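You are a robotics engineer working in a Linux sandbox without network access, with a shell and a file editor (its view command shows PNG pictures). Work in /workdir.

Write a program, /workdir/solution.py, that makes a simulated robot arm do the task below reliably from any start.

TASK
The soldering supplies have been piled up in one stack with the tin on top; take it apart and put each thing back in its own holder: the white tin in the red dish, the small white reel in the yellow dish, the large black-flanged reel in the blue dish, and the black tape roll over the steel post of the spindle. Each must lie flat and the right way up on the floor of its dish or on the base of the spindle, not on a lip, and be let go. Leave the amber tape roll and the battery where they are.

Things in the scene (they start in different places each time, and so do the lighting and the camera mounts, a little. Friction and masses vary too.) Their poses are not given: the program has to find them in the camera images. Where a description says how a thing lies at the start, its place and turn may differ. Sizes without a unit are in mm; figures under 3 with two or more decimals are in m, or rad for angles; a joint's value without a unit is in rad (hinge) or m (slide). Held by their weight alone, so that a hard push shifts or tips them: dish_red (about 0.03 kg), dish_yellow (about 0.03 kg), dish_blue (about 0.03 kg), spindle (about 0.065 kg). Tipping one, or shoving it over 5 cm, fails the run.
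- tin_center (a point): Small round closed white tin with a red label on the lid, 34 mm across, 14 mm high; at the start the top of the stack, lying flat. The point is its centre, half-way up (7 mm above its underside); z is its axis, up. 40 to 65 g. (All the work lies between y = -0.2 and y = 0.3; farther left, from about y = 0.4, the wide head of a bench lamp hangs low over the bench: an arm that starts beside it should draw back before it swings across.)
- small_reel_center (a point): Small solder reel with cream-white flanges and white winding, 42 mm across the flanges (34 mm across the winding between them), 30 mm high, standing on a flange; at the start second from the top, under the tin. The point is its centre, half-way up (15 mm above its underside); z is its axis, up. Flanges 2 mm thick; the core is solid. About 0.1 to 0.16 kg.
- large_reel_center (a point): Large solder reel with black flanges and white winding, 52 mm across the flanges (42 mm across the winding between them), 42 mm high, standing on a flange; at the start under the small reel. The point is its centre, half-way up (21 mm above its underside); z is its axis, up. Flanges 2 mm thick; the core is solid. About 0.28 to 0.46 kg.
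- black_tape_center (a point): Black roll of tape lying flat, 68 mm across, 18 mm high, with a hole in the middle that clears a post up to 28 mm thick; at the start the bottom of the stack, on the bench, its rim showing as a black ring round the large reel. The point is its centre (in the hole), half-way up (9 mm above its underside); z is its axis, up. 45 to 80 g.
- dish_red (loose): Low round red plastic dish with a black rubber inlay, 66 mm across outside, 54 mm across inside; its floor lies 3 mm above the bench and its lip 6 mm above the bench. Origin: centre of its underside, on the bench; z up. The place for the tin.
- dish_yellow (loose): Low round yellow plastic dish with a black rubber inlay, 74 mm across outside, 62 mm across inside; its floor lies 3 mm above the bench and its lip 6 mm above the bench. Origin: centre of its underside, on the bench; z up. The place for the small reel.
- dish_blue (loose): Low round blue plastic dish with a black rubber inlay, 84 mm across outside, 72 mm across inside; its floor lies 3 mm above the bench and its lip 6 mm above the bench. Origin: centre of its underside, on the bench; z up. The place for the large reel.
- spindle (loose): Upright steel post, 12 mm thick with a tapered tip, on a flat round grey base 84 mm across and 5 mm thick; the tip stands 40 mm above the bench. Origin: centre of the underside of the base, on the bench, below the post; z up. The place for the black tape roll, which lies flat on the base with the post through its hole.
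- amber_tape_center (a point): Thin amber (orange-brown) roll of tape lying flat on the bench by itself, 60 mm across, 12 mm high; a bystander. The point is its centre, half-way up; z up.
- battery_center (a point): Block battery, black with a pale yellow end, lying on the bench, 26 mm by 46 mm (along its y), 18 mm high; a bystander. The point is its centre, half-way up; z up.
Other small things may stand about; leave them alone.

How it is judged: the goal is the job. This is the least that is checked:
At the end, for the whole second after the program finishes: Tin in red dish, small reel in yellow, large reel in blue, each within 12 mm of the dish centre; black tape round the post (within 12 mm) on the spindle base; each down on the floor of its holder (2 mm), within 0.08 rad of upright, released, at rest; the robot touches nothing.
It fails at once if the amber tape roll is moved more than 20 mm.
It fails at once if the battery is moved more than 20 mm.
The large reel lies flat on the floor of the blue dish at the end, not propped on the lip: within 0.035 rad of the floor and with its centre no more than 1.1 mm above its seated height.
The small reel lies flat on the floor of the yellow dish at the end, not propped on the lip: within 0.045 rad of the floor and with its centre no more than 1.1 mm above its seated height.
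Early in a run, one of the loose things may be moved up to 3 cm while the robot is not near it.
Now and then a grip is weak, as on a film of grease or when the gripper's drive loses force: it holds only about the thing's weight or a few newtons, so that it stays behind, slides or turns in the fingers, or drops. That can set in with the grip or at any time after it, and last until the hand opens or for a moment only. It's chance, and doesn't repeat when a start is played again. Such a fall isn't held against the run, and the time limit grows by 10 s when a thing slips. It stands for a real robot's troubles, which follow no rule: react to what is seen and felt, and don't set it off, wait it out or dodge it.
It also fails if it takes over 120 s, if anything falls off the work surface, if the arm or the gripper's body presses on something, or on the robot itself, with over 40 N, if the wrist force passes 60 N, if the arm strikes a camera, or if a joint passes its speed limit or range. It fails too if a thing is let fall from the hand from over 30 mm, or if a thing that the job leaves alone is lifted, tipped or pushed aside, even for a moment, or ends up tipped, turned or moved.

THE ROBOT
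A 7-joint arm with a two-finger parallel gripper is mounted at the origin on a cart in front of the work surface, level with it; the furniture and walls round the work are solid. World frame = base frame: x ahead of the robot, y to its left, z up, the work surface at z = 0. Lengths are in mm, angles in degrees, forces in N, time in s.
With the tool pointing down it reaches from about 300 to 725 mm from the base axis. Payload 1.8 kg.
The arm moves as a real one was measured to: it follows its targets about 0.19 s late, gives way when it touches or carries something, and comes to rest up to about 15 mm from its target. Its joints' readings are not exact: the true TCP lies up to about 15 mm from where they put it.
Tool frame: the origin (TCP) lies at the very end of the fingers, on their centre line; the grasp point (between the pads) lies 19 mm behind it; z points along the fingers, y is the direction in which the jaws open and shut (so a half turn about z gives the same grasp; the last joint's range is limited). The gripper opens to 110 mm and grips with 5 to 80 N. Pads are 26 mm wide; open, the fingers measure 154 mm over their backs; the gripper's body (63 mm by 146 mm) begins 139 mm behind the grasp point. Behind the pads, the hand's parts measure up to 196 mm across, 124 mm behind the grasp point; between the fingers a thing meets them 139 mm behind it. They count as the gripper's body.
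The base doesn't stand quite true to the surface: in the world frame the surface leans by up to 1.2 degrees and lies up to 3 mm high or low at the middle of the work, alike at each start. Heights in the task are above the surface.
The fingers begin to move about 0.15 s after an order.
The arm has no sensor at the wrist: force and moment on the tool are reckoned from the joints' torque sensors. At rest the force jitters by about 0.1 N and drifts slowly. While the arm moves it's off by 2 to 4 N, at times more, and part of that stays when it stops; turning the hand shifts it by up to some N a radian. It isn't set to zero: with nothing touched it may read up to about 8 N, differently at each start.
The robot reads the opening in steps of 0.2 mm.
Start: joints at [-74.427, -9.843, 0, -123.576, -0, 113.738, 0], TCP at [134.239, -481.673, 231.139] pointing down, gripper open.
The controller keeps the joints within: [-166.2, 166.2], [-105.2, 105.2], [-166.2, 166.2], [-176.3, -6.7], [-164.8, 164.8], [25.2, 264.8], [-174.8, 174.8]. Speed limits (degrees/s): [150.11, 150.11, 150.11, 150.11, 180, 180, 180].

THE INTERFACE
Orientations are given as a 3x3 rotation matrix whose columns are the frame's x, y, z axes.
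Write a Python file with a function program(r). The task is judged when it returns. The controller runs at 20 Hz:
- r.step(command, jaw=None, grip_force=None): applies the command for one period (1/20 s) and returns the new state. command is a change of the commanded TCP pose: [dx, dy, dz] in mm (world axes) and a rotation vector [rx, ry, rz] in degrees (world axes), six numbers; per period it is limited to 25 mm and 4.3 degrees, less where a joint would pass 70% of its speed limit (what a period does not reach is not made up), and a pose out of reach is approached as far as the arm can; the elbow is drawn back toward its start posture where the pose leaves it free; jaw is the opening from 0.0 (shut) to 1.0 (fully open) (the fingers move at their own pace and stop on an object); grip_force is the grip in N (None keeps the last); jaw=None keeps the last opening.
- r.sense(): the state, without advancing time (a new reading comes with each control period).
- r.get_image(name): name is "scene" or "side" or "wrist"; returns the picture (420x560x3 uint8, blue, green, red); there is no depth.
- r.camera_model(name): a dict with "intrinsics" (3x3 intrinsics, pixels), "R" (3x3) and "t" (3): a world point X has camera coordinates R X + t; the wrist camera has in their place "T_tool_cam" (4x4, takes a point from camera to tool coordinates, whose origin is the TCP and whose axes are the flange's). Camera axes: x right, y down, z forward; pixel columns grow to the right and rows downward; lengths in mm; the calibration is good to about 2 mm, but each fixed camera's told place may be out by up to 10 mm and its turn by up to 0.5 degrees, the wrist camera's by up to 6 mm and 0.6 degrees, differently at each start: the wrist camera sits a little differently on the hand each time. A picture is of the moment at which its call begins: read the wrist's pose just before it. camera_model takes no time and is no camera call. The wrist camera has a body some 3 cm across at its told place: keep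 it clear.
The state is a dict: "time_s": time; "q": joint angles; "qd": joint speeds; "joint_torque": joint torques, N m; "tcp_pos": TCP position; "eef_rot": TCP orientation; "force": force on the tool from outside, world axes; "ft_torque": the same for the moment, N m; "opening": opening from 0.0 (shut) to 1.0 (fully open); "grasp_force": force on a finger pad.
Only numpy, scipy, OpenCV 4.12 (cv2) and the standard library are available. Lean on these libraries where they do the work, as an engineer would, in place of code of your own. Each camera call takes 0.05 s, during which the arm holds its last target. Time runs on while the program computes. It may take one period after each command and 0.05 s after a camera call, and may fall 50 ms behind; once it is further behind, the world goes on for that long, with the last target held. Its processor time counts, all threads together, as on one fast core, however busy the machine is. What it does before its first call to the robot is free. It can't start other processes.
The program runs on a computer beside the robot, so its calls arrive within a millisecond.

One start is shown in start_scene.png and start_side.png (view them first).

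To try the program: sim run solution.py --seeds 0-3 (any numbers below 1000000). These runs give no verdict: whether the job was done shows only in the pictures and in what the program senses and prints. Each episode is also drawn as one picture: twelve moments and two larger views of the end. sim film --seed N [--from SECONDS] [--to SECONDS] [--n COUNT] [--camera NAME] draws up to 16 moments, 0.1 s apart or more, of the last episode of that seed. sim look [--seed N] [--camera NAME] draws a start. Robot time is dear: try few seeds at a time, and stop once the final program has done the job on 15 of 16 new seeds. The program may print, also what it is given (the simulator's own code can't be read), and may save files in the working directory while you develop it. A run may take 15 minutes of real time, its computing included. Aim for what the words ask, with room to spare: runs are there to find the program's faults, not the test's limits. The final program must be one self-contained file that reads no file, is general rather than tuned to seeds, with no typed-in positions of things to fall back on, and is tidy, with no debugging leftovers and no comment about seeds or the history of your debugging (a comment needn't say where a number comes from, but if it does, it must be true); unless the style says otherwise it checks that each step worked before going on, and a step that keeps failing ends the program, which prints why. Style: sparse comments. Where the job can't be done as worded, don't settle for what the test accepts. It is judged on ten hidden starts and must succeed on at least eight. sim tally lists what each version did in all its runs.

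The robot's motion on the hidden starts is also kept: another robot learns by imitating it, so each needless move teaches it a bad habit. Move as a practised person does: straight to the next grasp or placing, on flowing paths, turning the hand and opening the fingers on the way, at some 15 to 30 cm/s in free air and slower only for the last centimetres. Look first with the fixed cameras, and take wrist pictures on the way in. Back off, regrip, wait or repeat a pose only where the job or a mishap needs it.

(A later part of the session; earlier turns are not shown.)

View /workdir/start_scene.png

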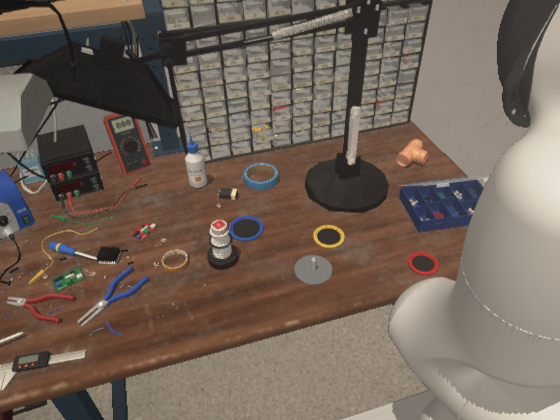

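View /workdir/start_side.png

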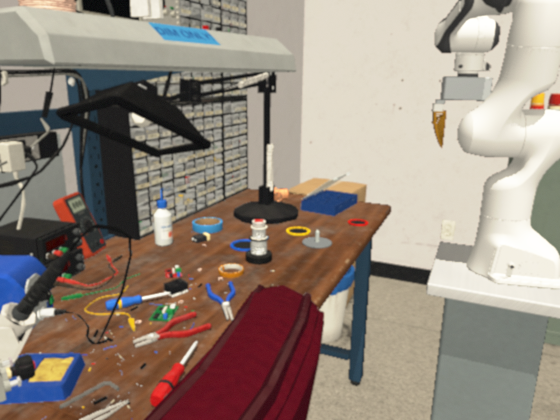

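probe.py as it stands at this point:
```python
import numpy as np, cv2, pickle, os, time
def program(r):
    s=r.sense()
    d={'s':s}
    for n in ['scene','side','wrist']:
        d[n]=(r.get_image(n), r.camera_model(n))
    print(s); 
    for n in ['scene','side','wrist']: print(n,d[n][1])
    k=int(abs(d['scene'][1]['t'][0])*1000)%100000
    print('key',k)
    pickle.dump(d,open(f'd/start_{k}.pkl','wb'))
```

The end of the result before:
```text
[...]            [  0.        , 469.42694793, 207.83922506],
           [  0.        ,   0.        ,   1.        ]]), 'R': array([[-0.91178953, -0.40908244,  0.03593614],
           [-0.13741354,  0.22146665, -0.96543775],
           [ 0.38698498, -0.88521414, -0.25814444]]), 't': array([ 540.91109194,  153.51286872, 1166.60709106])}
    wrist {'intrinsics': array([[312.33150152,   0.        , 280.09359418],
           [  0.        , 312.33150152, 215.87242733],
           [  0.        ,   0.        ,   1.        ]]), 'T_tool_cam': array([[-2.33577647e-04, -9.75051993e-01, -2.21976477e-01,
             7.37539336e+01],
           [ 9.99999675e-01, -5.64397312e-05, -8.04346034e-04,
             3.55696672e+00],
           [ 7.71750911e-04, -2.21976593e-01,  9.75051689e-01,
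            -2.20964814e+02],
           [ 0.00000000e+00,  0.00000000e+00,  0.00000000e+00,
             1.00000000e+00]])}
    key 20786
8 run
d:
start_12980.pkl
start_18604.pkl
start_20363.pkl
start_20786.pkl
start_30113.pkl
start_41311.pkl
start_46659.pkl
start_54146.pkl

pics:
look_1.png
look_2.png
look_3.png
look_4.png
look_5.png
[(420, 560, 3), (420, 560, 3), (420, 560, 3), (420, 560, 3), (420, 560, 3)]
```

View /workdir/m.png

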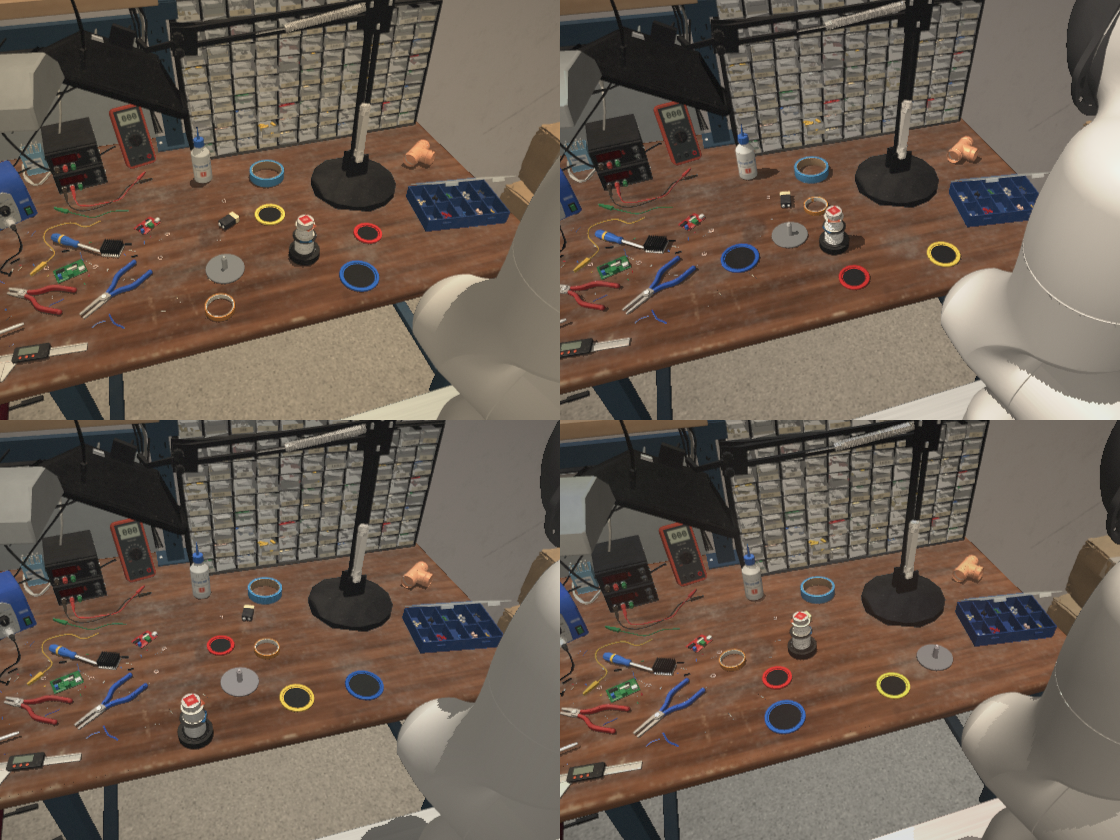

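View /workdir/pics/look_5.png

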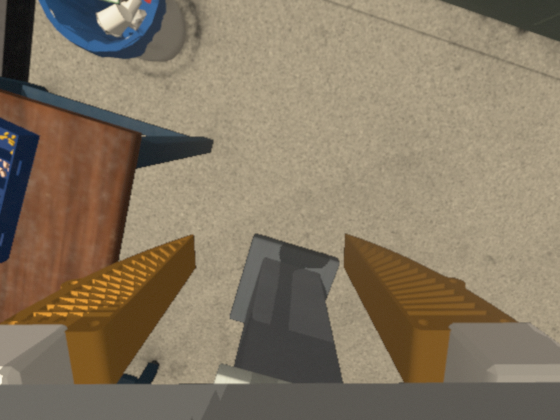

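```bash
cd /workdir; cat > rect.py <<'E'
import cv2,numpy as np,pickle
keys=[20363,41311,12980,18604,30113,46659,54146,20786]
out=[]
for k in keys:
    d=pickle.load(open(f'd/start_{k}.pkl','rb'))
    im,m=d['scene']
    print(-m['R'].T@m['t'], -d['side'][1]['R'].T@d['side'][1]['t'])
    X,Y=np.meshgrid(np.arange(850,280,-1.),np.arange(450,-350,-1.),indexing='ij')
    P=np.stack([X,Y,0*X+5],-1)@m['R'].T+m['t']; P=P@m['intrinsics'].T
    o=cv2.remap(im,(P[...,0]/P[...,2]).astype('f4'),(P[...,1]/P[...,2]).astype('f4'),cv2.INTER_CUBIC)
    for x in range(300,850,100): cv2.line(o,(0,850-x),(800,850-x),(0,255,0),1); cv2.putText(o,str(x),(0,850-x),0,.5,(255,255,255))
    for y in range(-300,450,100): cv2.line(o,(450-y,0),(450-y,600),(0,255,0),1); cv2.putText(o,str(y),(450-y,12),0,.5,(255,255,255))
    out.append(o)
cv2.imwrite('m.png',np.vstack([np.hstack(out[i:i+2]) for i in (0,2,4,6)]))
W=[pickle.load(open(f'd/start_{k}.pkl','rb'))['wrist'][0] for k in keys]
cv2.imwrite('m2.png',cv2.resize(np.vstack([np.hstack([w[205:305,150:400] for w in W[i:i+2]]) for i in (0,2,4,6)]),None,fx=3,fy=3,interpolation=cv2.INTER_CUBIC))
E
python3 rect.py
```

View /workdir/m.png

View /workdir/m2.png

```text
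[-163.93784781  283.39621782  750.08538458] [  62.0419944  1236.81177185  432.9789931 ]
[-146.04950856  302.9284924   748.46003123] [  79.95950395 1241.74185078  456.42182118]
[-169.84063282  286.38881113  754.72343413] [  86.10517917 1239.09001729  452.19725226]
[-158.94429227  299.03457783  758.98415944] [  61.72670916 1238.38202435  449.83393327]
[-152.7431966   308.85418869  773.67232845] [  68.79871032 1241.64597771  457.20301683]
[-155.13262704  313.57450634  749.15079835] [  88.60213269 1230.97741176  444.59953448]
[-145.03800319  315.0052905   774.21543241] [  63.50820916 1235.91659442  460.35277482]
[-178.99146767  293.28349034  744.516213  ] [  62.83240148 1219.97634421  429.92199763]
```

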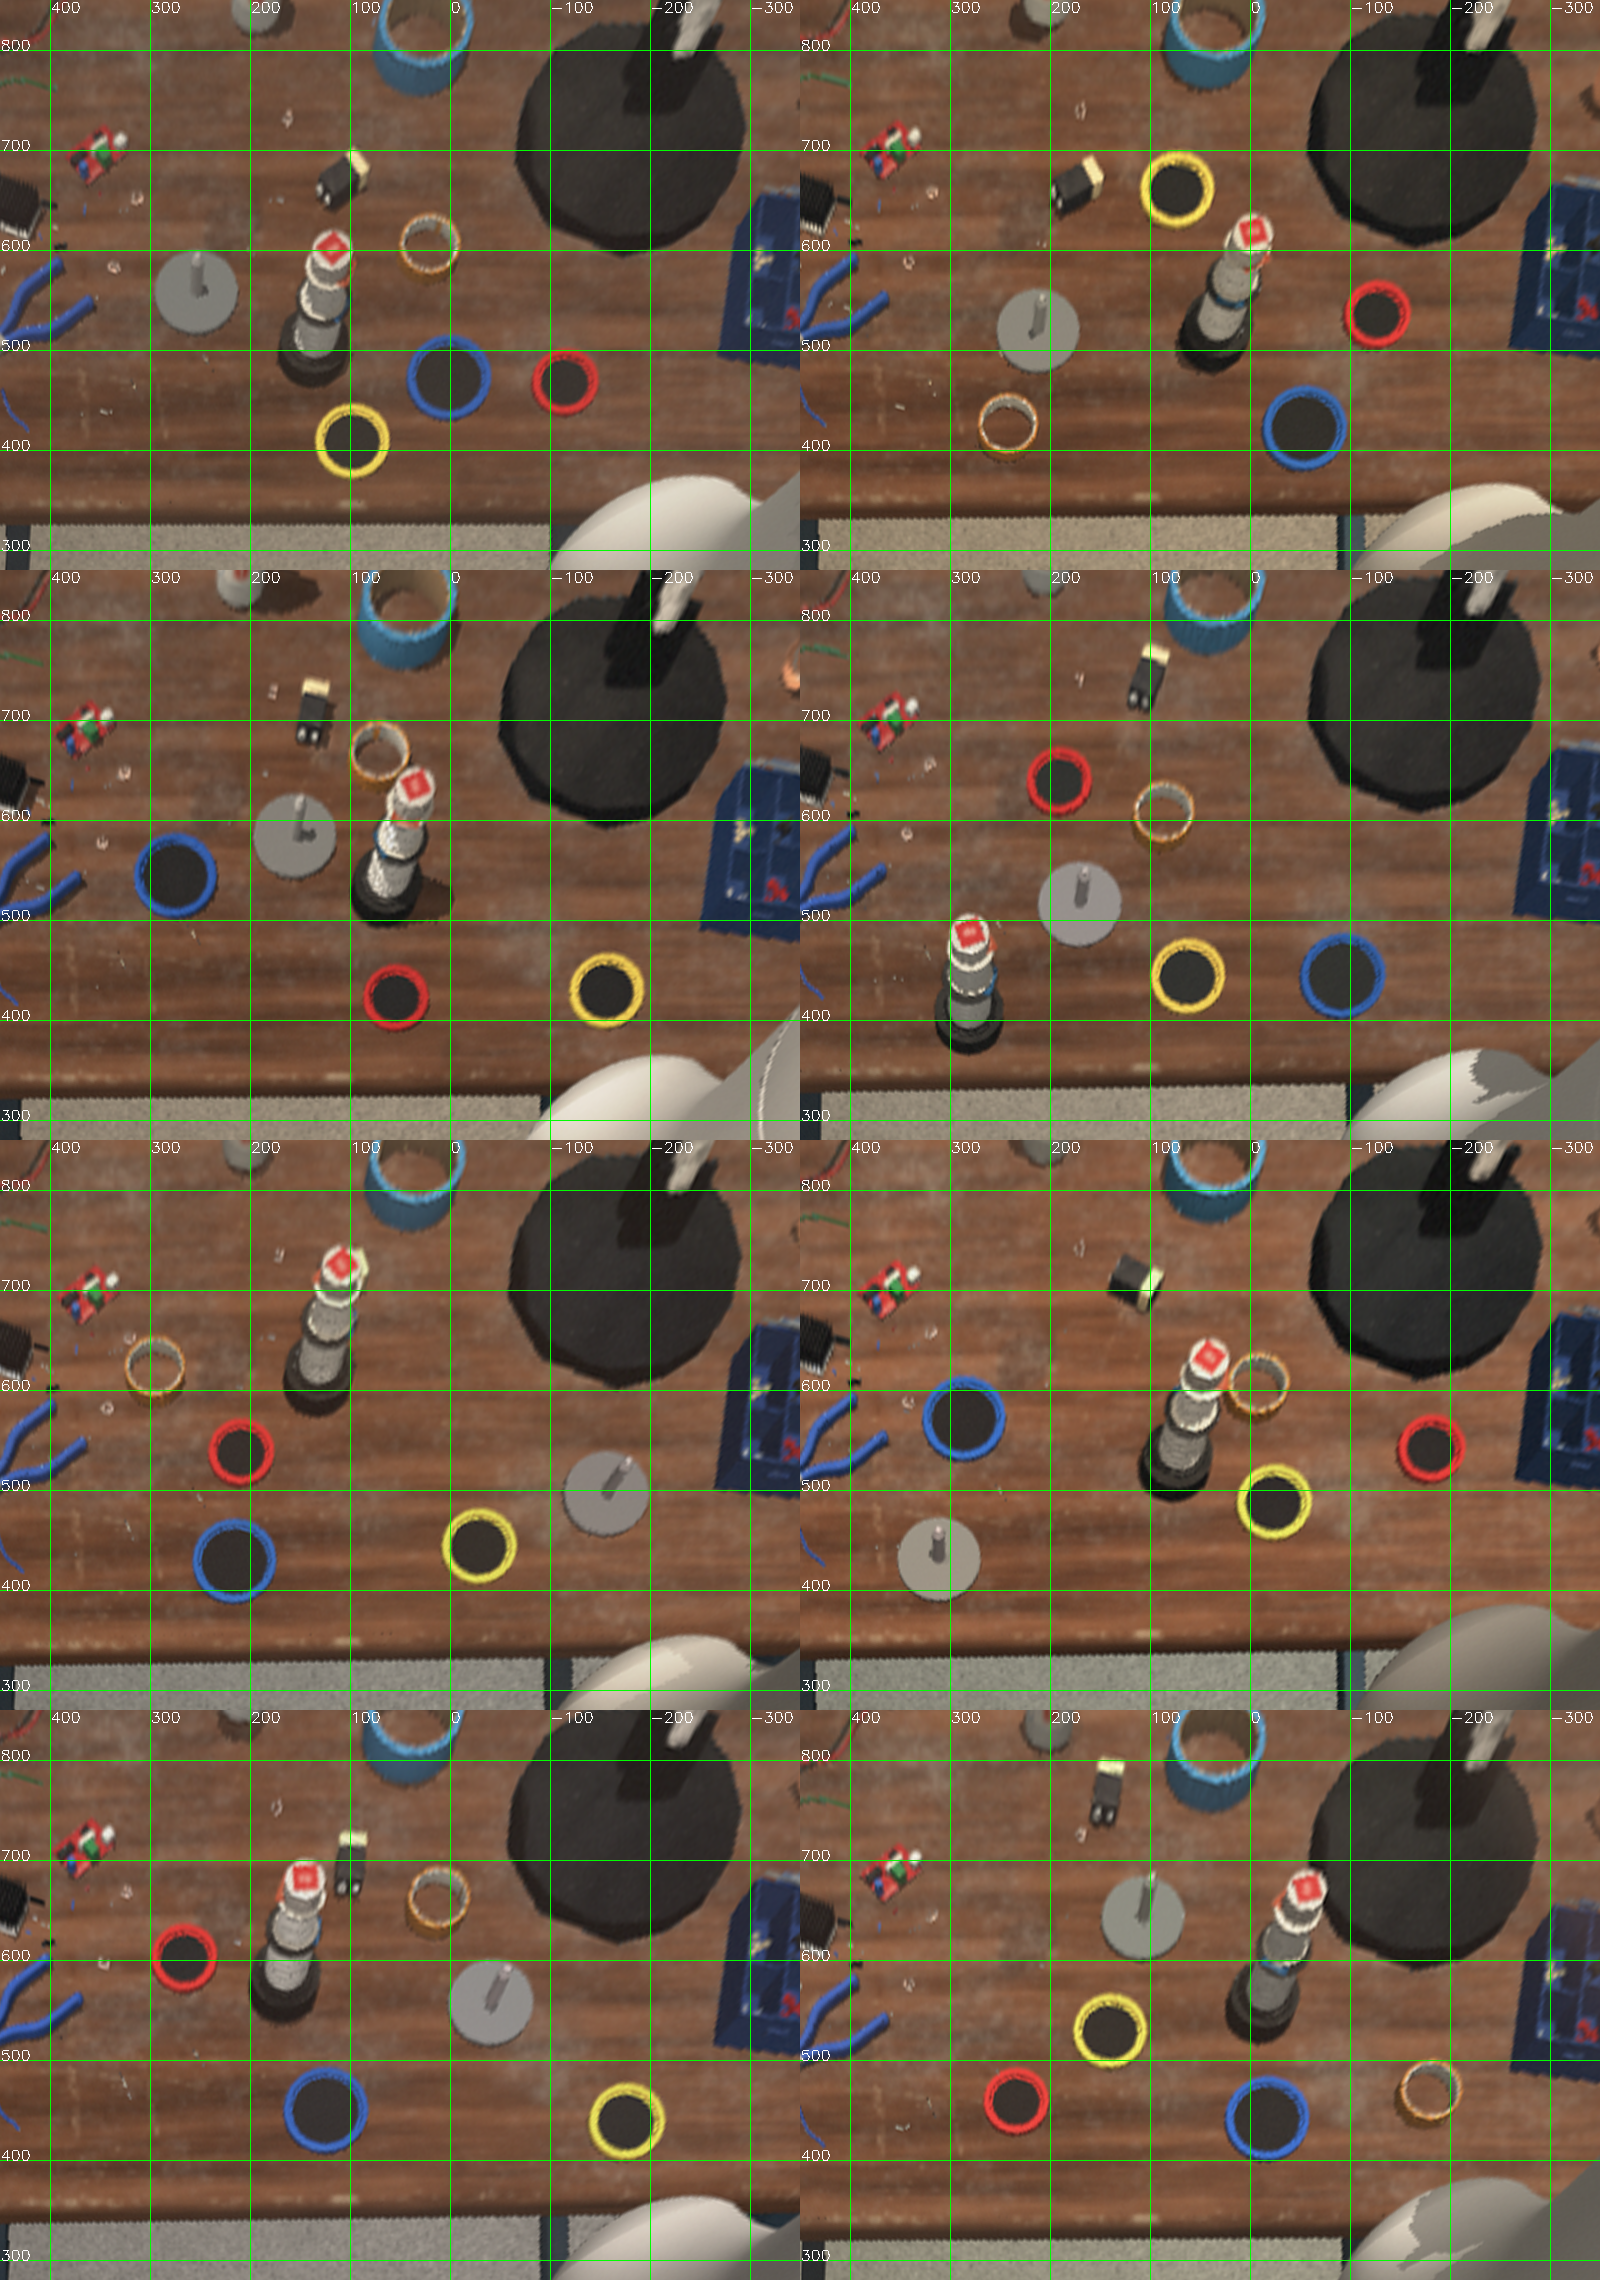

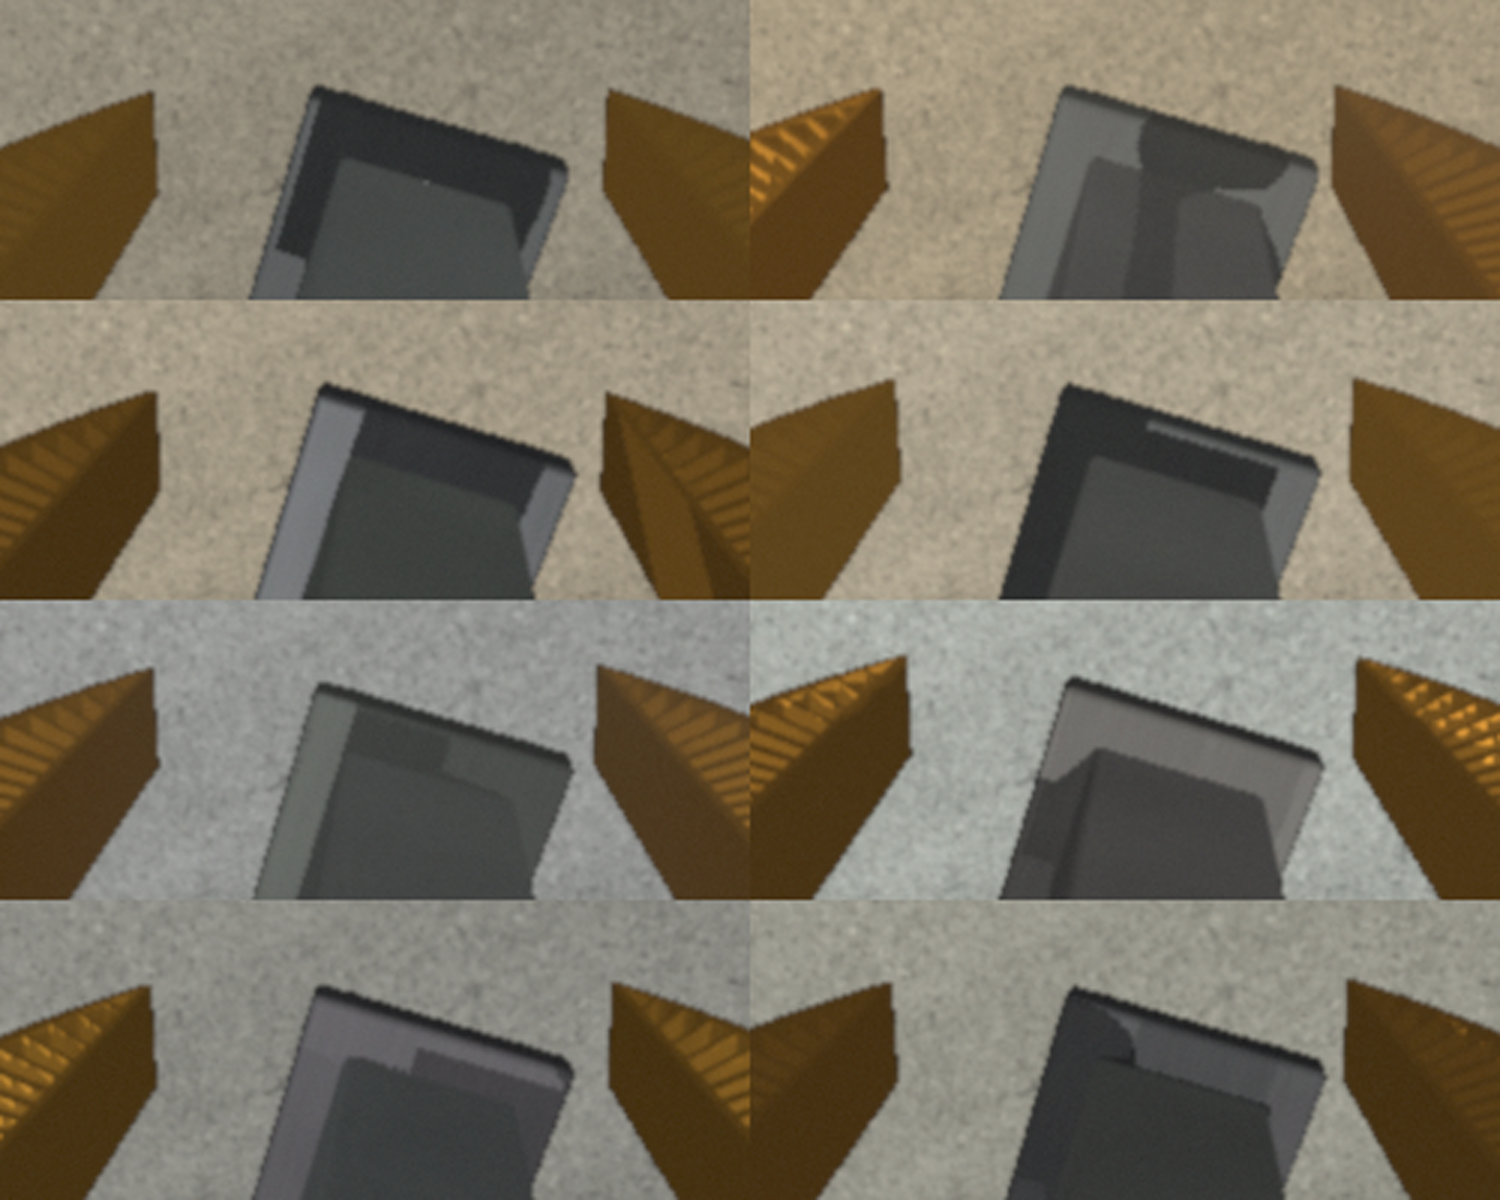

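```bash
cd /workdir; cat > probe2.py <<'E'
import numpy as np, cv2, pickle
from scipy.spatial.transform import Rotation as Ro
def program(r):
    s=r.sense(); m=r.camera_model('scene'); k=int(abs(m['t'][0])*1000)%100000
    st,di={20363:((497,138),(468,-114)),41311:((510,38),(537,-127))}[k]
    cmd=s['tcp_pos'].copy(); Rc=s['eef_rot'].copy(); log=[]; ims=[]
    def snap(n='wrist'):
        s=r.sense(); ims.append((n,s,r.get_image(n),r.camera_model(n)))
    def go(p,T,hold=1.0,jaw=None,pics=0):
        nonlocal cmd,Rc
        p0=cmd.copy(); rv=Ro.from_matrix(np.diag([1.,-1,-1])@Rc.T).as_rotvec(degrees=True); n=int(T*20); u0=0
        for i in range(1,n+int(hold*20)+1):
            t=min(i/n,1); u=t*t*(3-2*t)
            d=(np.array(p)-p0)*(u-u0); cmd=cmd+d
            s=r.step(np.r_[d,rv*(u-u0)],jaw=jaw); u0=u; log.append((cmd.copy(),s))
            if pics and i%pics==0: snap()
        Rc=np.diag([1.,-1,-1]); snap()
    snap()
    go([*st,200],3,pics=8)
    go([*st,130],.8,jaw=.6)
    snap('scene');snap('side')
    go([st[0]+3,st[1],130],.2)
    go([st[0]+3,st[1]+3,130],.2)
    go([st[0]-3,st[1]-3,133],.2,jaw=.3)
    go([*di,130],1.5,jaw=0)
    go([*di,40],1,jaw=.5)
    go([*di,30],1)
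    pickle.dump((log,ims),open(f'd/p2_{k}.pkl','wb'))
E
sim run probe2.py --seeds 0-1; python3 -c "import matplotlib; print(matplotlib.__version__)"
cat > a.py <<'E'
import pickle,numpy as np,cv2
from scipy.spatial.transform import Rotation as Ro
np.set_printoptions(precision=1,suppress=True,linewidth=200)
log,ims=pickle.load(open('d/p2_20363.pkl','rb'))
for c,s in log[::3]: print('%.2f'%s['time_s'],c,s['tcp_pos']-c,Ro.from_matrix(s['eef_rot']@np.diag([1,-1,-1])).as_rotvec(degrees=True),s['force'],'%.1f'%(s['opening']*110),round(s['grasp_force'],1))
I=[i[2] for i in ims]; print(len(I))
I=[I[i] for i in (5,6,7,11,12,13,17,18,20)]
cv2.imwrite('m.png',np.vstack([np.hstack(I[i:i+3]) for i in (0,3,6)]))
E
python3 a.py
```

View /workdir/m.png

```text
seed 0: ran (18.25 s)
  peaks (forces smoothed over 0.04 s; joint_speed as a share of its limit): {'wrist_N': 1.78, 'joint_speed': 0.24}
seed 1: ran (18.25 s)
  peaks (forces smoothed over 0.04 s; joint_speed as a share of its limit): {'wrist_N': 1.64, 'joint_speed': 0.2}
seed 0 drawn, picture: /workdir/pics/film_10_0.png
seed 1 drawn, picture: /workdir/pics/film_10_1.png
2 run
0.10 [ 134.7 -481.3  231.6] [-0.3 -0.5  0. ] [ -0.   -0.1 -74.4] [ 2.7  3.4 -5.6] 110.1 0.0
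0.25 [ 139.  -473.9  231.2] [-4.4 -7.8  0.4] [ -0.1  -0.1 -74.4] [ 2.2  3.1 -5.6] 110.1 0.0
0.40 [ 148.1 -458.5  230.4] [-10.4 -21.1  -0.1] [  0.    0.1 -74. ] [ 1.3  1.4 -4.7] 110.1 0.0
0.60 [ 161.3 -435.9  229.3] [-11.6 -29.5  -2.9] [  0.2   0.7 -72.1] [ 1.6  1.7 -7. ] 110.1 0.0
0.75 [ 178.1 -407.2  227.8] [-17.7 -42.3  -2.4] [  0.1   1.  -70.1] [ 1.3  2.3 -6.8] 110.1 0.0
0.90 [ 198.  -373.1  226.1] [-22.8 -52.6  -1.4] [ -0.2   1.3 -66.9] [ 0.8  2.4 -6. ] 110.1 0.0
1.10 [ 220.5 -334.7  224.1] [-20.1 -51.4  -0.4] [ -0.6   1.4 -62.2] [ 0.7  2.4 -6.2] 110.1 0.0
1.25 [ 244.9 -293.   222. ] [-25.3 -62.1   0.4] [ -0.6   1.2 -58.3] [-0.1  1.1 -5.5] 110.1 0.0
1.45 [ 270.8 -248.7  219.7] [-16.5 -51.7  -0.4] [ -0.6   1.  -51.7] [ 0.7  4.  -6.5] 110.1 0.0
1.60 [ 297.6 -202.9  217.4] [-22.9 -60.2   0.7] [ -0.8   0.8 -47. ] [-1.5  3.2 -6.6] 110.1 0.0
1.75 [ 324.8 -156.4  215. ] [-27.2 -66.1   1.3] [ -0.7   0.6 -41.7] [-1.4  2.6 -7.7] 110.1 0.0
1.95 [ 351.7 -110.3  212.7] [-20.4 -50.6   1. ] [ -0.9   0.4 -34.4] [-0.4  4.5 -7. ] 110.1 0.0
2.10 [378.  -65.4 210.4] [-30.6 -57.5   1. ] [ -1.    0.5 -29.9] [-3.2  1.5 -7.5] 110.1 0.0
2.25 [403.  -22.7 208.2] [-38.9 -59.3   0.9] [ -1.3   0.4 -24.9] [-4.8  1.6 -6.6] 110.1 0.0
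2.45 [426.2  16.9 206.2] [-35.9 -47.6   2. ] [ -1.9  -0.2 -18.9] [-4.2  2.  -6.8] 110.1 0.0
2.60 [447.   52.5 204.4] [-37.6 -50.8   3. ] [ -1.6  -0.5 -15. ] [-3.5  0.3 -6.9] 110.1 0.0
2.80 [464.9  83.1 202.8] [-28.6 -31.    2.9] [-0.3 -0.7 -9.7] [-3.8  1.1 -6.5] 110.1 0.0
2.95 [479.4 107.9 201.5] [-28.9 -28.9   2.2] [ 0.1 -0.4 -6.8] [-3.6  0.6 -5.6] 110.1 0.0
3.10 [489.9 125.8 200.6] [-26.1 -26.1   1.9] [ 0.2 -0.2 -4.1] [-2.9  0.5 -6.9] 110.1 0.0
3.30 [495.8 136.  200.1] [-17.6 -11.4   0.6] [ 0.4  0.  -1.2] [-4.4  0.4 -5.9] 110.1 0.0
3.45 [497. 138. 200.] [-12.5  -3.3  -1.1] [ 0.5  0.2 -0.1] [-5.7 -0.1 -5.6] 110.1 0.0
3.60 [497. 138. 200.] [-8.9  0.8 -2.1] [0.7 0.4 0.4] [-6.3  0.6 -5.9] 110.1 0.0
3.80 [497. 138. 200.] [-7.3  0.6 -2.4] [0.8 0.4 0.5] [-6.4  0.5 -6.2] 110.1 0.0
3.95 [497. 138. 200.] [-7.1  0.3 -2.2] [0.8 0.4 0.5] [-6.5  0.6 -6.2] 110.1 0.0
4.15 [497. 138. 200.] [-7.2  0.6 -1.8] [0.8 0.4 0.5] [-6.3  0.9 -6.2] 110.1 0.0
4.30 [497. 138. 200.] [-7.3  0.8 -1.8] [0.8 0.4 0.5] [-6.   0.8 -6.4] 110.1 0.0
4.45 [497. 138. 200.] [-7.3  0.8 -1.8] [0.8 0.4 0.5] [-6.   0.8 -6.5] 110.1 0.0
4.70 [497. 138. 197.] [-7.4  0.8  1.1] [0.8 0.5 0.5] [-6.   0.8 -6.2] 110.1 0.0
4.85 [497.  138.  183.8] [-7.5  0.8 13.4] [0.8 0.5 0.5] [-6.1  0.5 -5.8] 84.2 0.0
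5.00 [497. 138. 165.] [-4.9  1.6 26.2] [0.9 0.5 0.5] [-6.2  0.8 -4.9] 66.7 0.0
5.15 [497.  138.  146.2] [-2.8  2.2 29.1] [0.9 0.5 0.5] [-5.6  0.2 -4.4] 65.9 0.0
5.30 [497. 138. 133.] [-2.9  2.1 21.3] [0.9 0.7 0.5] [-4.4  0.6 -5.3] 65.9 0.0
5.45 [497. 138. 130.] [-3.7  2.2  7. ] [1.  1.  0.5] [-4.6  0.  -5.4] 65.9 0.0
5.60 [497. 138. 130.] [-4.1  2.4 -0.7] [1.  1.2 0.5] [-4.6  0.2 -5.7] 65.9 0.0
5.75 [497. 138. 130.] [-3.7  2.7 -1.1] [1.  1.1 0.5] [-4.6 -0.1 -5.3] 65.9 0.0
5.90 [497. 138. 130.] [-3.5  2.9 -1. ] [1.  1.1 0.5] [-4.6  0.  -5.4] 65.9 0.0
6.05 [497. 138. 130.] [-3.5  2.9 -1. ] [1.  1.1 0.5] [-4.7 -0.  -5.4] 65.9 0.0
6.20 [497. 138. 130.] [-3.5  2.9 -0.9] [1.  1.1 0.5] [-4.6  0.  -5.5] 65.9 0.0
6.35 [497. 138. 130.] [-3.5  2.8 -0.9] [1.  1.1 0.5] [-4.5  0.1 -5.6] 65.9 0.0
6.65 [498.5 138.  130. ] [-5.   2.9 -0.9] [1.  1.1 0.5] [-4.6  0.1 -5.7] 65.9 0.0
6.80 [500. 138. 130.] [-6.2  2.6 -0.8] [1.  1.  0.5] [-5.   0.4 -5.7] 65.9 0.0
6.95 [500. 138. 130.] [-5.7  2.  -0.7] [1.  1.  0.5] [-5.1  0.7 -5.9] 65.9 0.0
7.10 [500. 138. 130.] [-5.6  1.9 -0.7] [1.  0.9 0.5] [-5.2  0.8 -6.1] 65.9 0.0
7.25 [500. 138. 130.] [-5.6  2.  -0.7] [1.  0.9 0.5] [-5.1  0.8 -6.2] 65.9 0.0
7.40 [500. 138. 130.] [-5.7  2.  -0.7] [1.  0.9 0.5] [-5.   0.7 -6.2] 65.9 0.0
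7.55 [500. 138. 130.] [-5.7  2.  -0.7] [1.  0.9 0.5] [-5.   0.7 -6.1] 65.9 0.0
7.70 [500. 138. 130.] [-5.6  2.  -0.7] [1.  0.9 0.5] [-4.9  0.7 -6.2] 65.9 0.0
7.90 [500.  139.5 130. ] [-5.6  0.5 -0.7] [1.  0.9 0.5] [-4.9  0.8 -6.2] 65.9 0.0
8.05 [500. 141. 130.] [-5.8 -0.2 -0.6] [1.  0.9 0.5] [-4.5  0.5 -6.3] 65.9 0.0
8.20 [500. 141. 130.] [-6.2  1.6 -0.6] [1.  0.9 0.5] [-4.3  0.2 -6.2] 65.9 0.0
8.35 [500. 141. 130.] [-6.4  2.3 -0.6] [1.  0.9 0.5] [-4.5 -0.2 -5.9] 65.9 0.0
8.50 [500. 141. 130.] [-6.3  2.  -0.6] [1.  0.9 0.5] [-4.4  0.1 -5.9] 65.9 0.0
8.65 [500. 141. 130.] [-6.3  1.8 -0.6] [1.  0.9 0.5] [-4.5  0.1 -6. ] 65.9 0.0
8.80 [500. 141. 130.] [-6.3  1.8 -0.6] [1.  0.9 0.5] [-4.5  0.1 -5.9] 65.9 0.0
8.95 [500. 141. 130.] [-6.3  1.8 -0.6] [1.  0.9 0.5] [-4.6  0.2 -5.9] 65.9 0.0
9.15 [497.  138.  131.5] [-3.3  4.8 -2.1] [1.  0.9 0.5] [-4.6  0.1 -5.9] 65.9 0.0
9.30 [494. 135. 133.] [-0.   6.9 -3.6] [1.  0.9 0.4] [-4.7  0.7 -5.6] 42.5 0.0
9.45 [494. 135. 133.] [ 0.7  4.5 -3.6] [1.  0.9 0.1] [-4.8  1.2 -6.1] 33.3 0.0
9.60 [494. 135. 133.] [ 0.9  3.7 -3.6] [1.  0.9 0. ] [-4.6  1.1 -6.2] 33.1 0.0
9.75 [494. 135. 133.] [ 0.8  4.  -3.6] [1.  0.9 0.1] [-4.6  0.6 -6.3] 33.1 0.0
9.90 [494. 135. 133.] [ 0.7  4.3 -3.6] [1.  0.9 0.1] [-4.5  0.5 -6. ] 33.1 0.0
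10.05 [494. 135. 133.] [ 0.7  4.3 -3.6] [1.  0.9 0.1] [-4.6  0.4 -6. ] 33.1 0.0
10.20 [494. 135. 133.] [ 0.7  4.2 -3.6] [1.  0.9 0.1] [-4.5  0.5 -5.9] 33.1 0.0
10.40 [493.7 131.8 133. ] [ 1.1  7.4 -3.5] [1.  0.9 0.1] [-4.4  0.6 -5.9] 33.1 0.0
10.55 [492.1 116.6 132.8] [ 3.1 20.9 -3.4] [ 0.9  0.9 -0.1] [-4.8  1.8 -5.7] 9.4 0.0
10.70 [489.4  91.3 132.5] [ 6.  36.1 -3.9] [ 0.7  1.  -0.7] [-3.5  2.7 -5.2] 0.5 0.0
10.85 [486.1  59.1 132.1] [ 7.9 46.9 -4.5] [ 0.6  1.2 -0.9] [-4.4  3.5 -4.7] 0.5 0.0
11.00 [482.3  22.9 131.6] [ 9.2 50.7 -4.4] [ 0.5  1.3 -1.1] [-3.6  3.1 -7.4] 0.5 0.0
11.15 [478.4 -14.3 131.2] [ 9.9 49.7 -3.8] [ 0.6  1.3 -1.2] [-5.   1.7 -7. ] 0.5 0.0
11.30 [474.7 -49.4 130.8] [ 9.3 46.1 -3.3] [ 0.6  1.2 -1.3] [-5.8  1.7 -6.8] 0.5 0.0
11.45 [471.6 -79.7 130.4] [ 7.9 40.1 -2.9] [ 0.7  1.1 -1.3] [-4.4  1.7 -6.9] 0.5 0.0
11.60 [ 469.3 -101.9  130.1] [ 6.  31.  -2.7] [ 0.8  1.  -1.3] [-4.3  2.1 -5.7] 0.5 0.0
11.75 [ 468.1 -113.2  130. ] [ 3.7 18.6 -2.6] [ 0.9  0.9 -1.3] [-3.6  0.9 -6.2] 0.5 0.0
11.90 [ 468. -114.  130.] [ 1.3  6.3 -2.5] [ 0.9  0.8 -1.3] [-2.7  1.  -6.8] 0.5 0.0
12.05 [ 468. -114.  130.] [ 0.7  3.5 -2.5] [ 0.9  0.8 -1.2] [-2.6  1.6 -7. ] 0.5 0.0
12.20 [ 468. -114.  130.] [ 1.   4.6 -2.5] [ 0.9  0.8 -1. ] [-2.6  1.3 -7. ] 0.5 0.0
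12.35 [ 468. -114.  130.] [ 1.2  5.3 -2.4] [ 0.8  0.8 -0.9] [-3.1  1.3 -6.8] 0.5 0.0
12.50 [ 468. -114.  130.] [ 1.1  5.  -2.3] [ 0.8  0.8 -0.9] [-2.8  1.3 -6.8] 0.5 0.0
12.65 [ 468. -114.  130.] [ 1.   4.6 -2.3] [ 0.7  0.8 -1. ] [-2.8  1.5 -6.8] 0.5 0.0
12.80 [ 468. -114.  130.] [ 1.   4.3 -2.2] [ 0.7  0.8 -1. ] [-2.7  1.8 -6.8] 0.5 0.0
13.00 [ 468.  -114.   124.5] [1.  4.1 3.3] [ 0.6  0.8 -0.9] [-2.6  1.6 -6.8] 0.5 0.0
13.15 [ 468.  -114.   110.6] [ 1.3  3.9 15.9] [ 0.5  0.6 -0.9] [-2.5  1.5 -5.7] 43.7 0.0
13.30 [ 468.  -114.    91.7] [ 0.7  3.6 26.7] [ 0.4  0.3 -0.9] [-3.6 -0.1 -4.9] 54.6 0.0
13.45 [ 468.  -114.    71.7] [-0.5  3.  30.4] [ 0.2  0.2 -0.8] [-5.8  1.6 -4.4] 55.1 0.0
13.60 [ 468.  -114.    54.1] [-1.6  2.2 27.3] [-0.   0.3 -0.7] [-4.5  0.7 -4.6] 55.1 0.0
13.75 [ 468.  -114.    42.5] [-2.5  1.3 19. ] [-0.2  0.5 -0.6] [-3.2  0.4 -6. ] 55.1 0.0
13.90 [ 468. -114.   40.] [-3.   0.6  6.8] [-0.4  0.7 -0.5] [-4.7  1.9 -5.1] 55.1 0.0
14.05 [ 468. -114.   40.] [-3.1  0.2  0.1] [-0.4  0.9 -0.5] [-5.   1.9 -5.1] 55.1 0.0
14.20 [ 468. -114.   40.] [-2.8  0.1 -0.5] [-0.4  0.8 -0.5] [-5.2  1.8 -4.7] 55.1 0.0
14.35 [ 468. -114.   40.] [-2.6  0.1 -0.5] [-0.4  0.8 -0.5] [-5.4  1.7 -4.6] 55.1 0.0
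14.50 [ 468. -114.   40.] [-2.6  0.1 -0.5] [-0.4  0.8 -0.5] [-5.4  1.7 -4.6] 55.1 0.0
14.65 [ 468. -114.   40.] [-2.6  0.2 -0.5] [-0.4  0.8 -0.5] [-5.4  1.6 -4.8] 55.1 0.0
14.80 [ 468. -114.   40.] [-2.6  0.2 -0.5] [-0.4  0.8 -0.5] [-5.4  1.6 -4.8] 55.1 0.0
15.00 [ 468.  -114.    39.7] [-2.5  0.3 -0.2] [-0.4  0.8 -0.5] [-5.4  1.6 -4.9] 55.1 0.0
15.15 [ 468.  -114.    38.4] [-2.5  0.3  1.1] [-0.4  0.8 -0.5] [-5.6  1.5 -4.8] 55.1 0.0
15.30 [ 468.  -114.    36.5] [-2.2  0.3  3.1] [-0.4  0.7 -0.5] [-5.4  1.3 -4.9] 55.1 0.0
15.45 [ 468.  -114.    34.3] [-1.8  0.2  5.1] [-0.4  0.7 -0.5] [-5.7  1.4 -5. ] 55.1 0.0
15.60 [ 468.  -114.    32.2] [-1.4  0.1  5.8] [-0.4  0.7 -0.5] [-5.5  0.9 -4.9] 55.1 0.0
15.75 [ 468.  -114.    30.6] [-1.4  0.1  5.1] [-0.4  0.7 -0.5] [-4.4  1.3 -5. ] 55.1 0.0
15.90 [ 468. -114.   30.] [-1.4  0.1  3.6] [-0.4  0.7 -0.5] [-4.9  1.6 -5.1] 55.1 0.0
16.05 [ 468. -114.   30.] [-1.4  0.1  2.4] [-0.4  0.7 -0.5] [-4.9  1.9 -5. ] 55.1 0.0
16.20 [ 468. -114.   30.] [-1.4  0.1  2.1] [-0.4  0.7 -0.5] [-4.8  1.9 -5. ] 55.1 0.0
16.35 [ 468. -114.   30.] [-1.4  0.1  2.2] [-0.4  0.7 -0.5] [-5.   1.9 -4.9] 55.1 0.0
16.50 [ 468. -114.   30.] [-1.4  0.1  2.1] [-0.4  0.7 -0.5] [-4.9  2.  -5. ] 55.1 0.0
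16.65 [ 468. -114.   30.] [-1.4  0.2  2.1] [-0.4  0.7 -0.5] [-4.9  2.  -5. ] 55.1 0.0
16.80 [ 468. -114.   30.] [-1.4  0.2  2.1] [-0.3  0.7 -0.5] [-4.9  1.9 -5. ] 55.1 0.0
21
Traceback (most recent call last):
  File "<string>", line 1, in <module>
    import matplotlib; print(matplotlib.__version__)
    ^^^^^^^^^^^^^^^^^
ModuleNotFoundError: No module named 'matplotlib'
```

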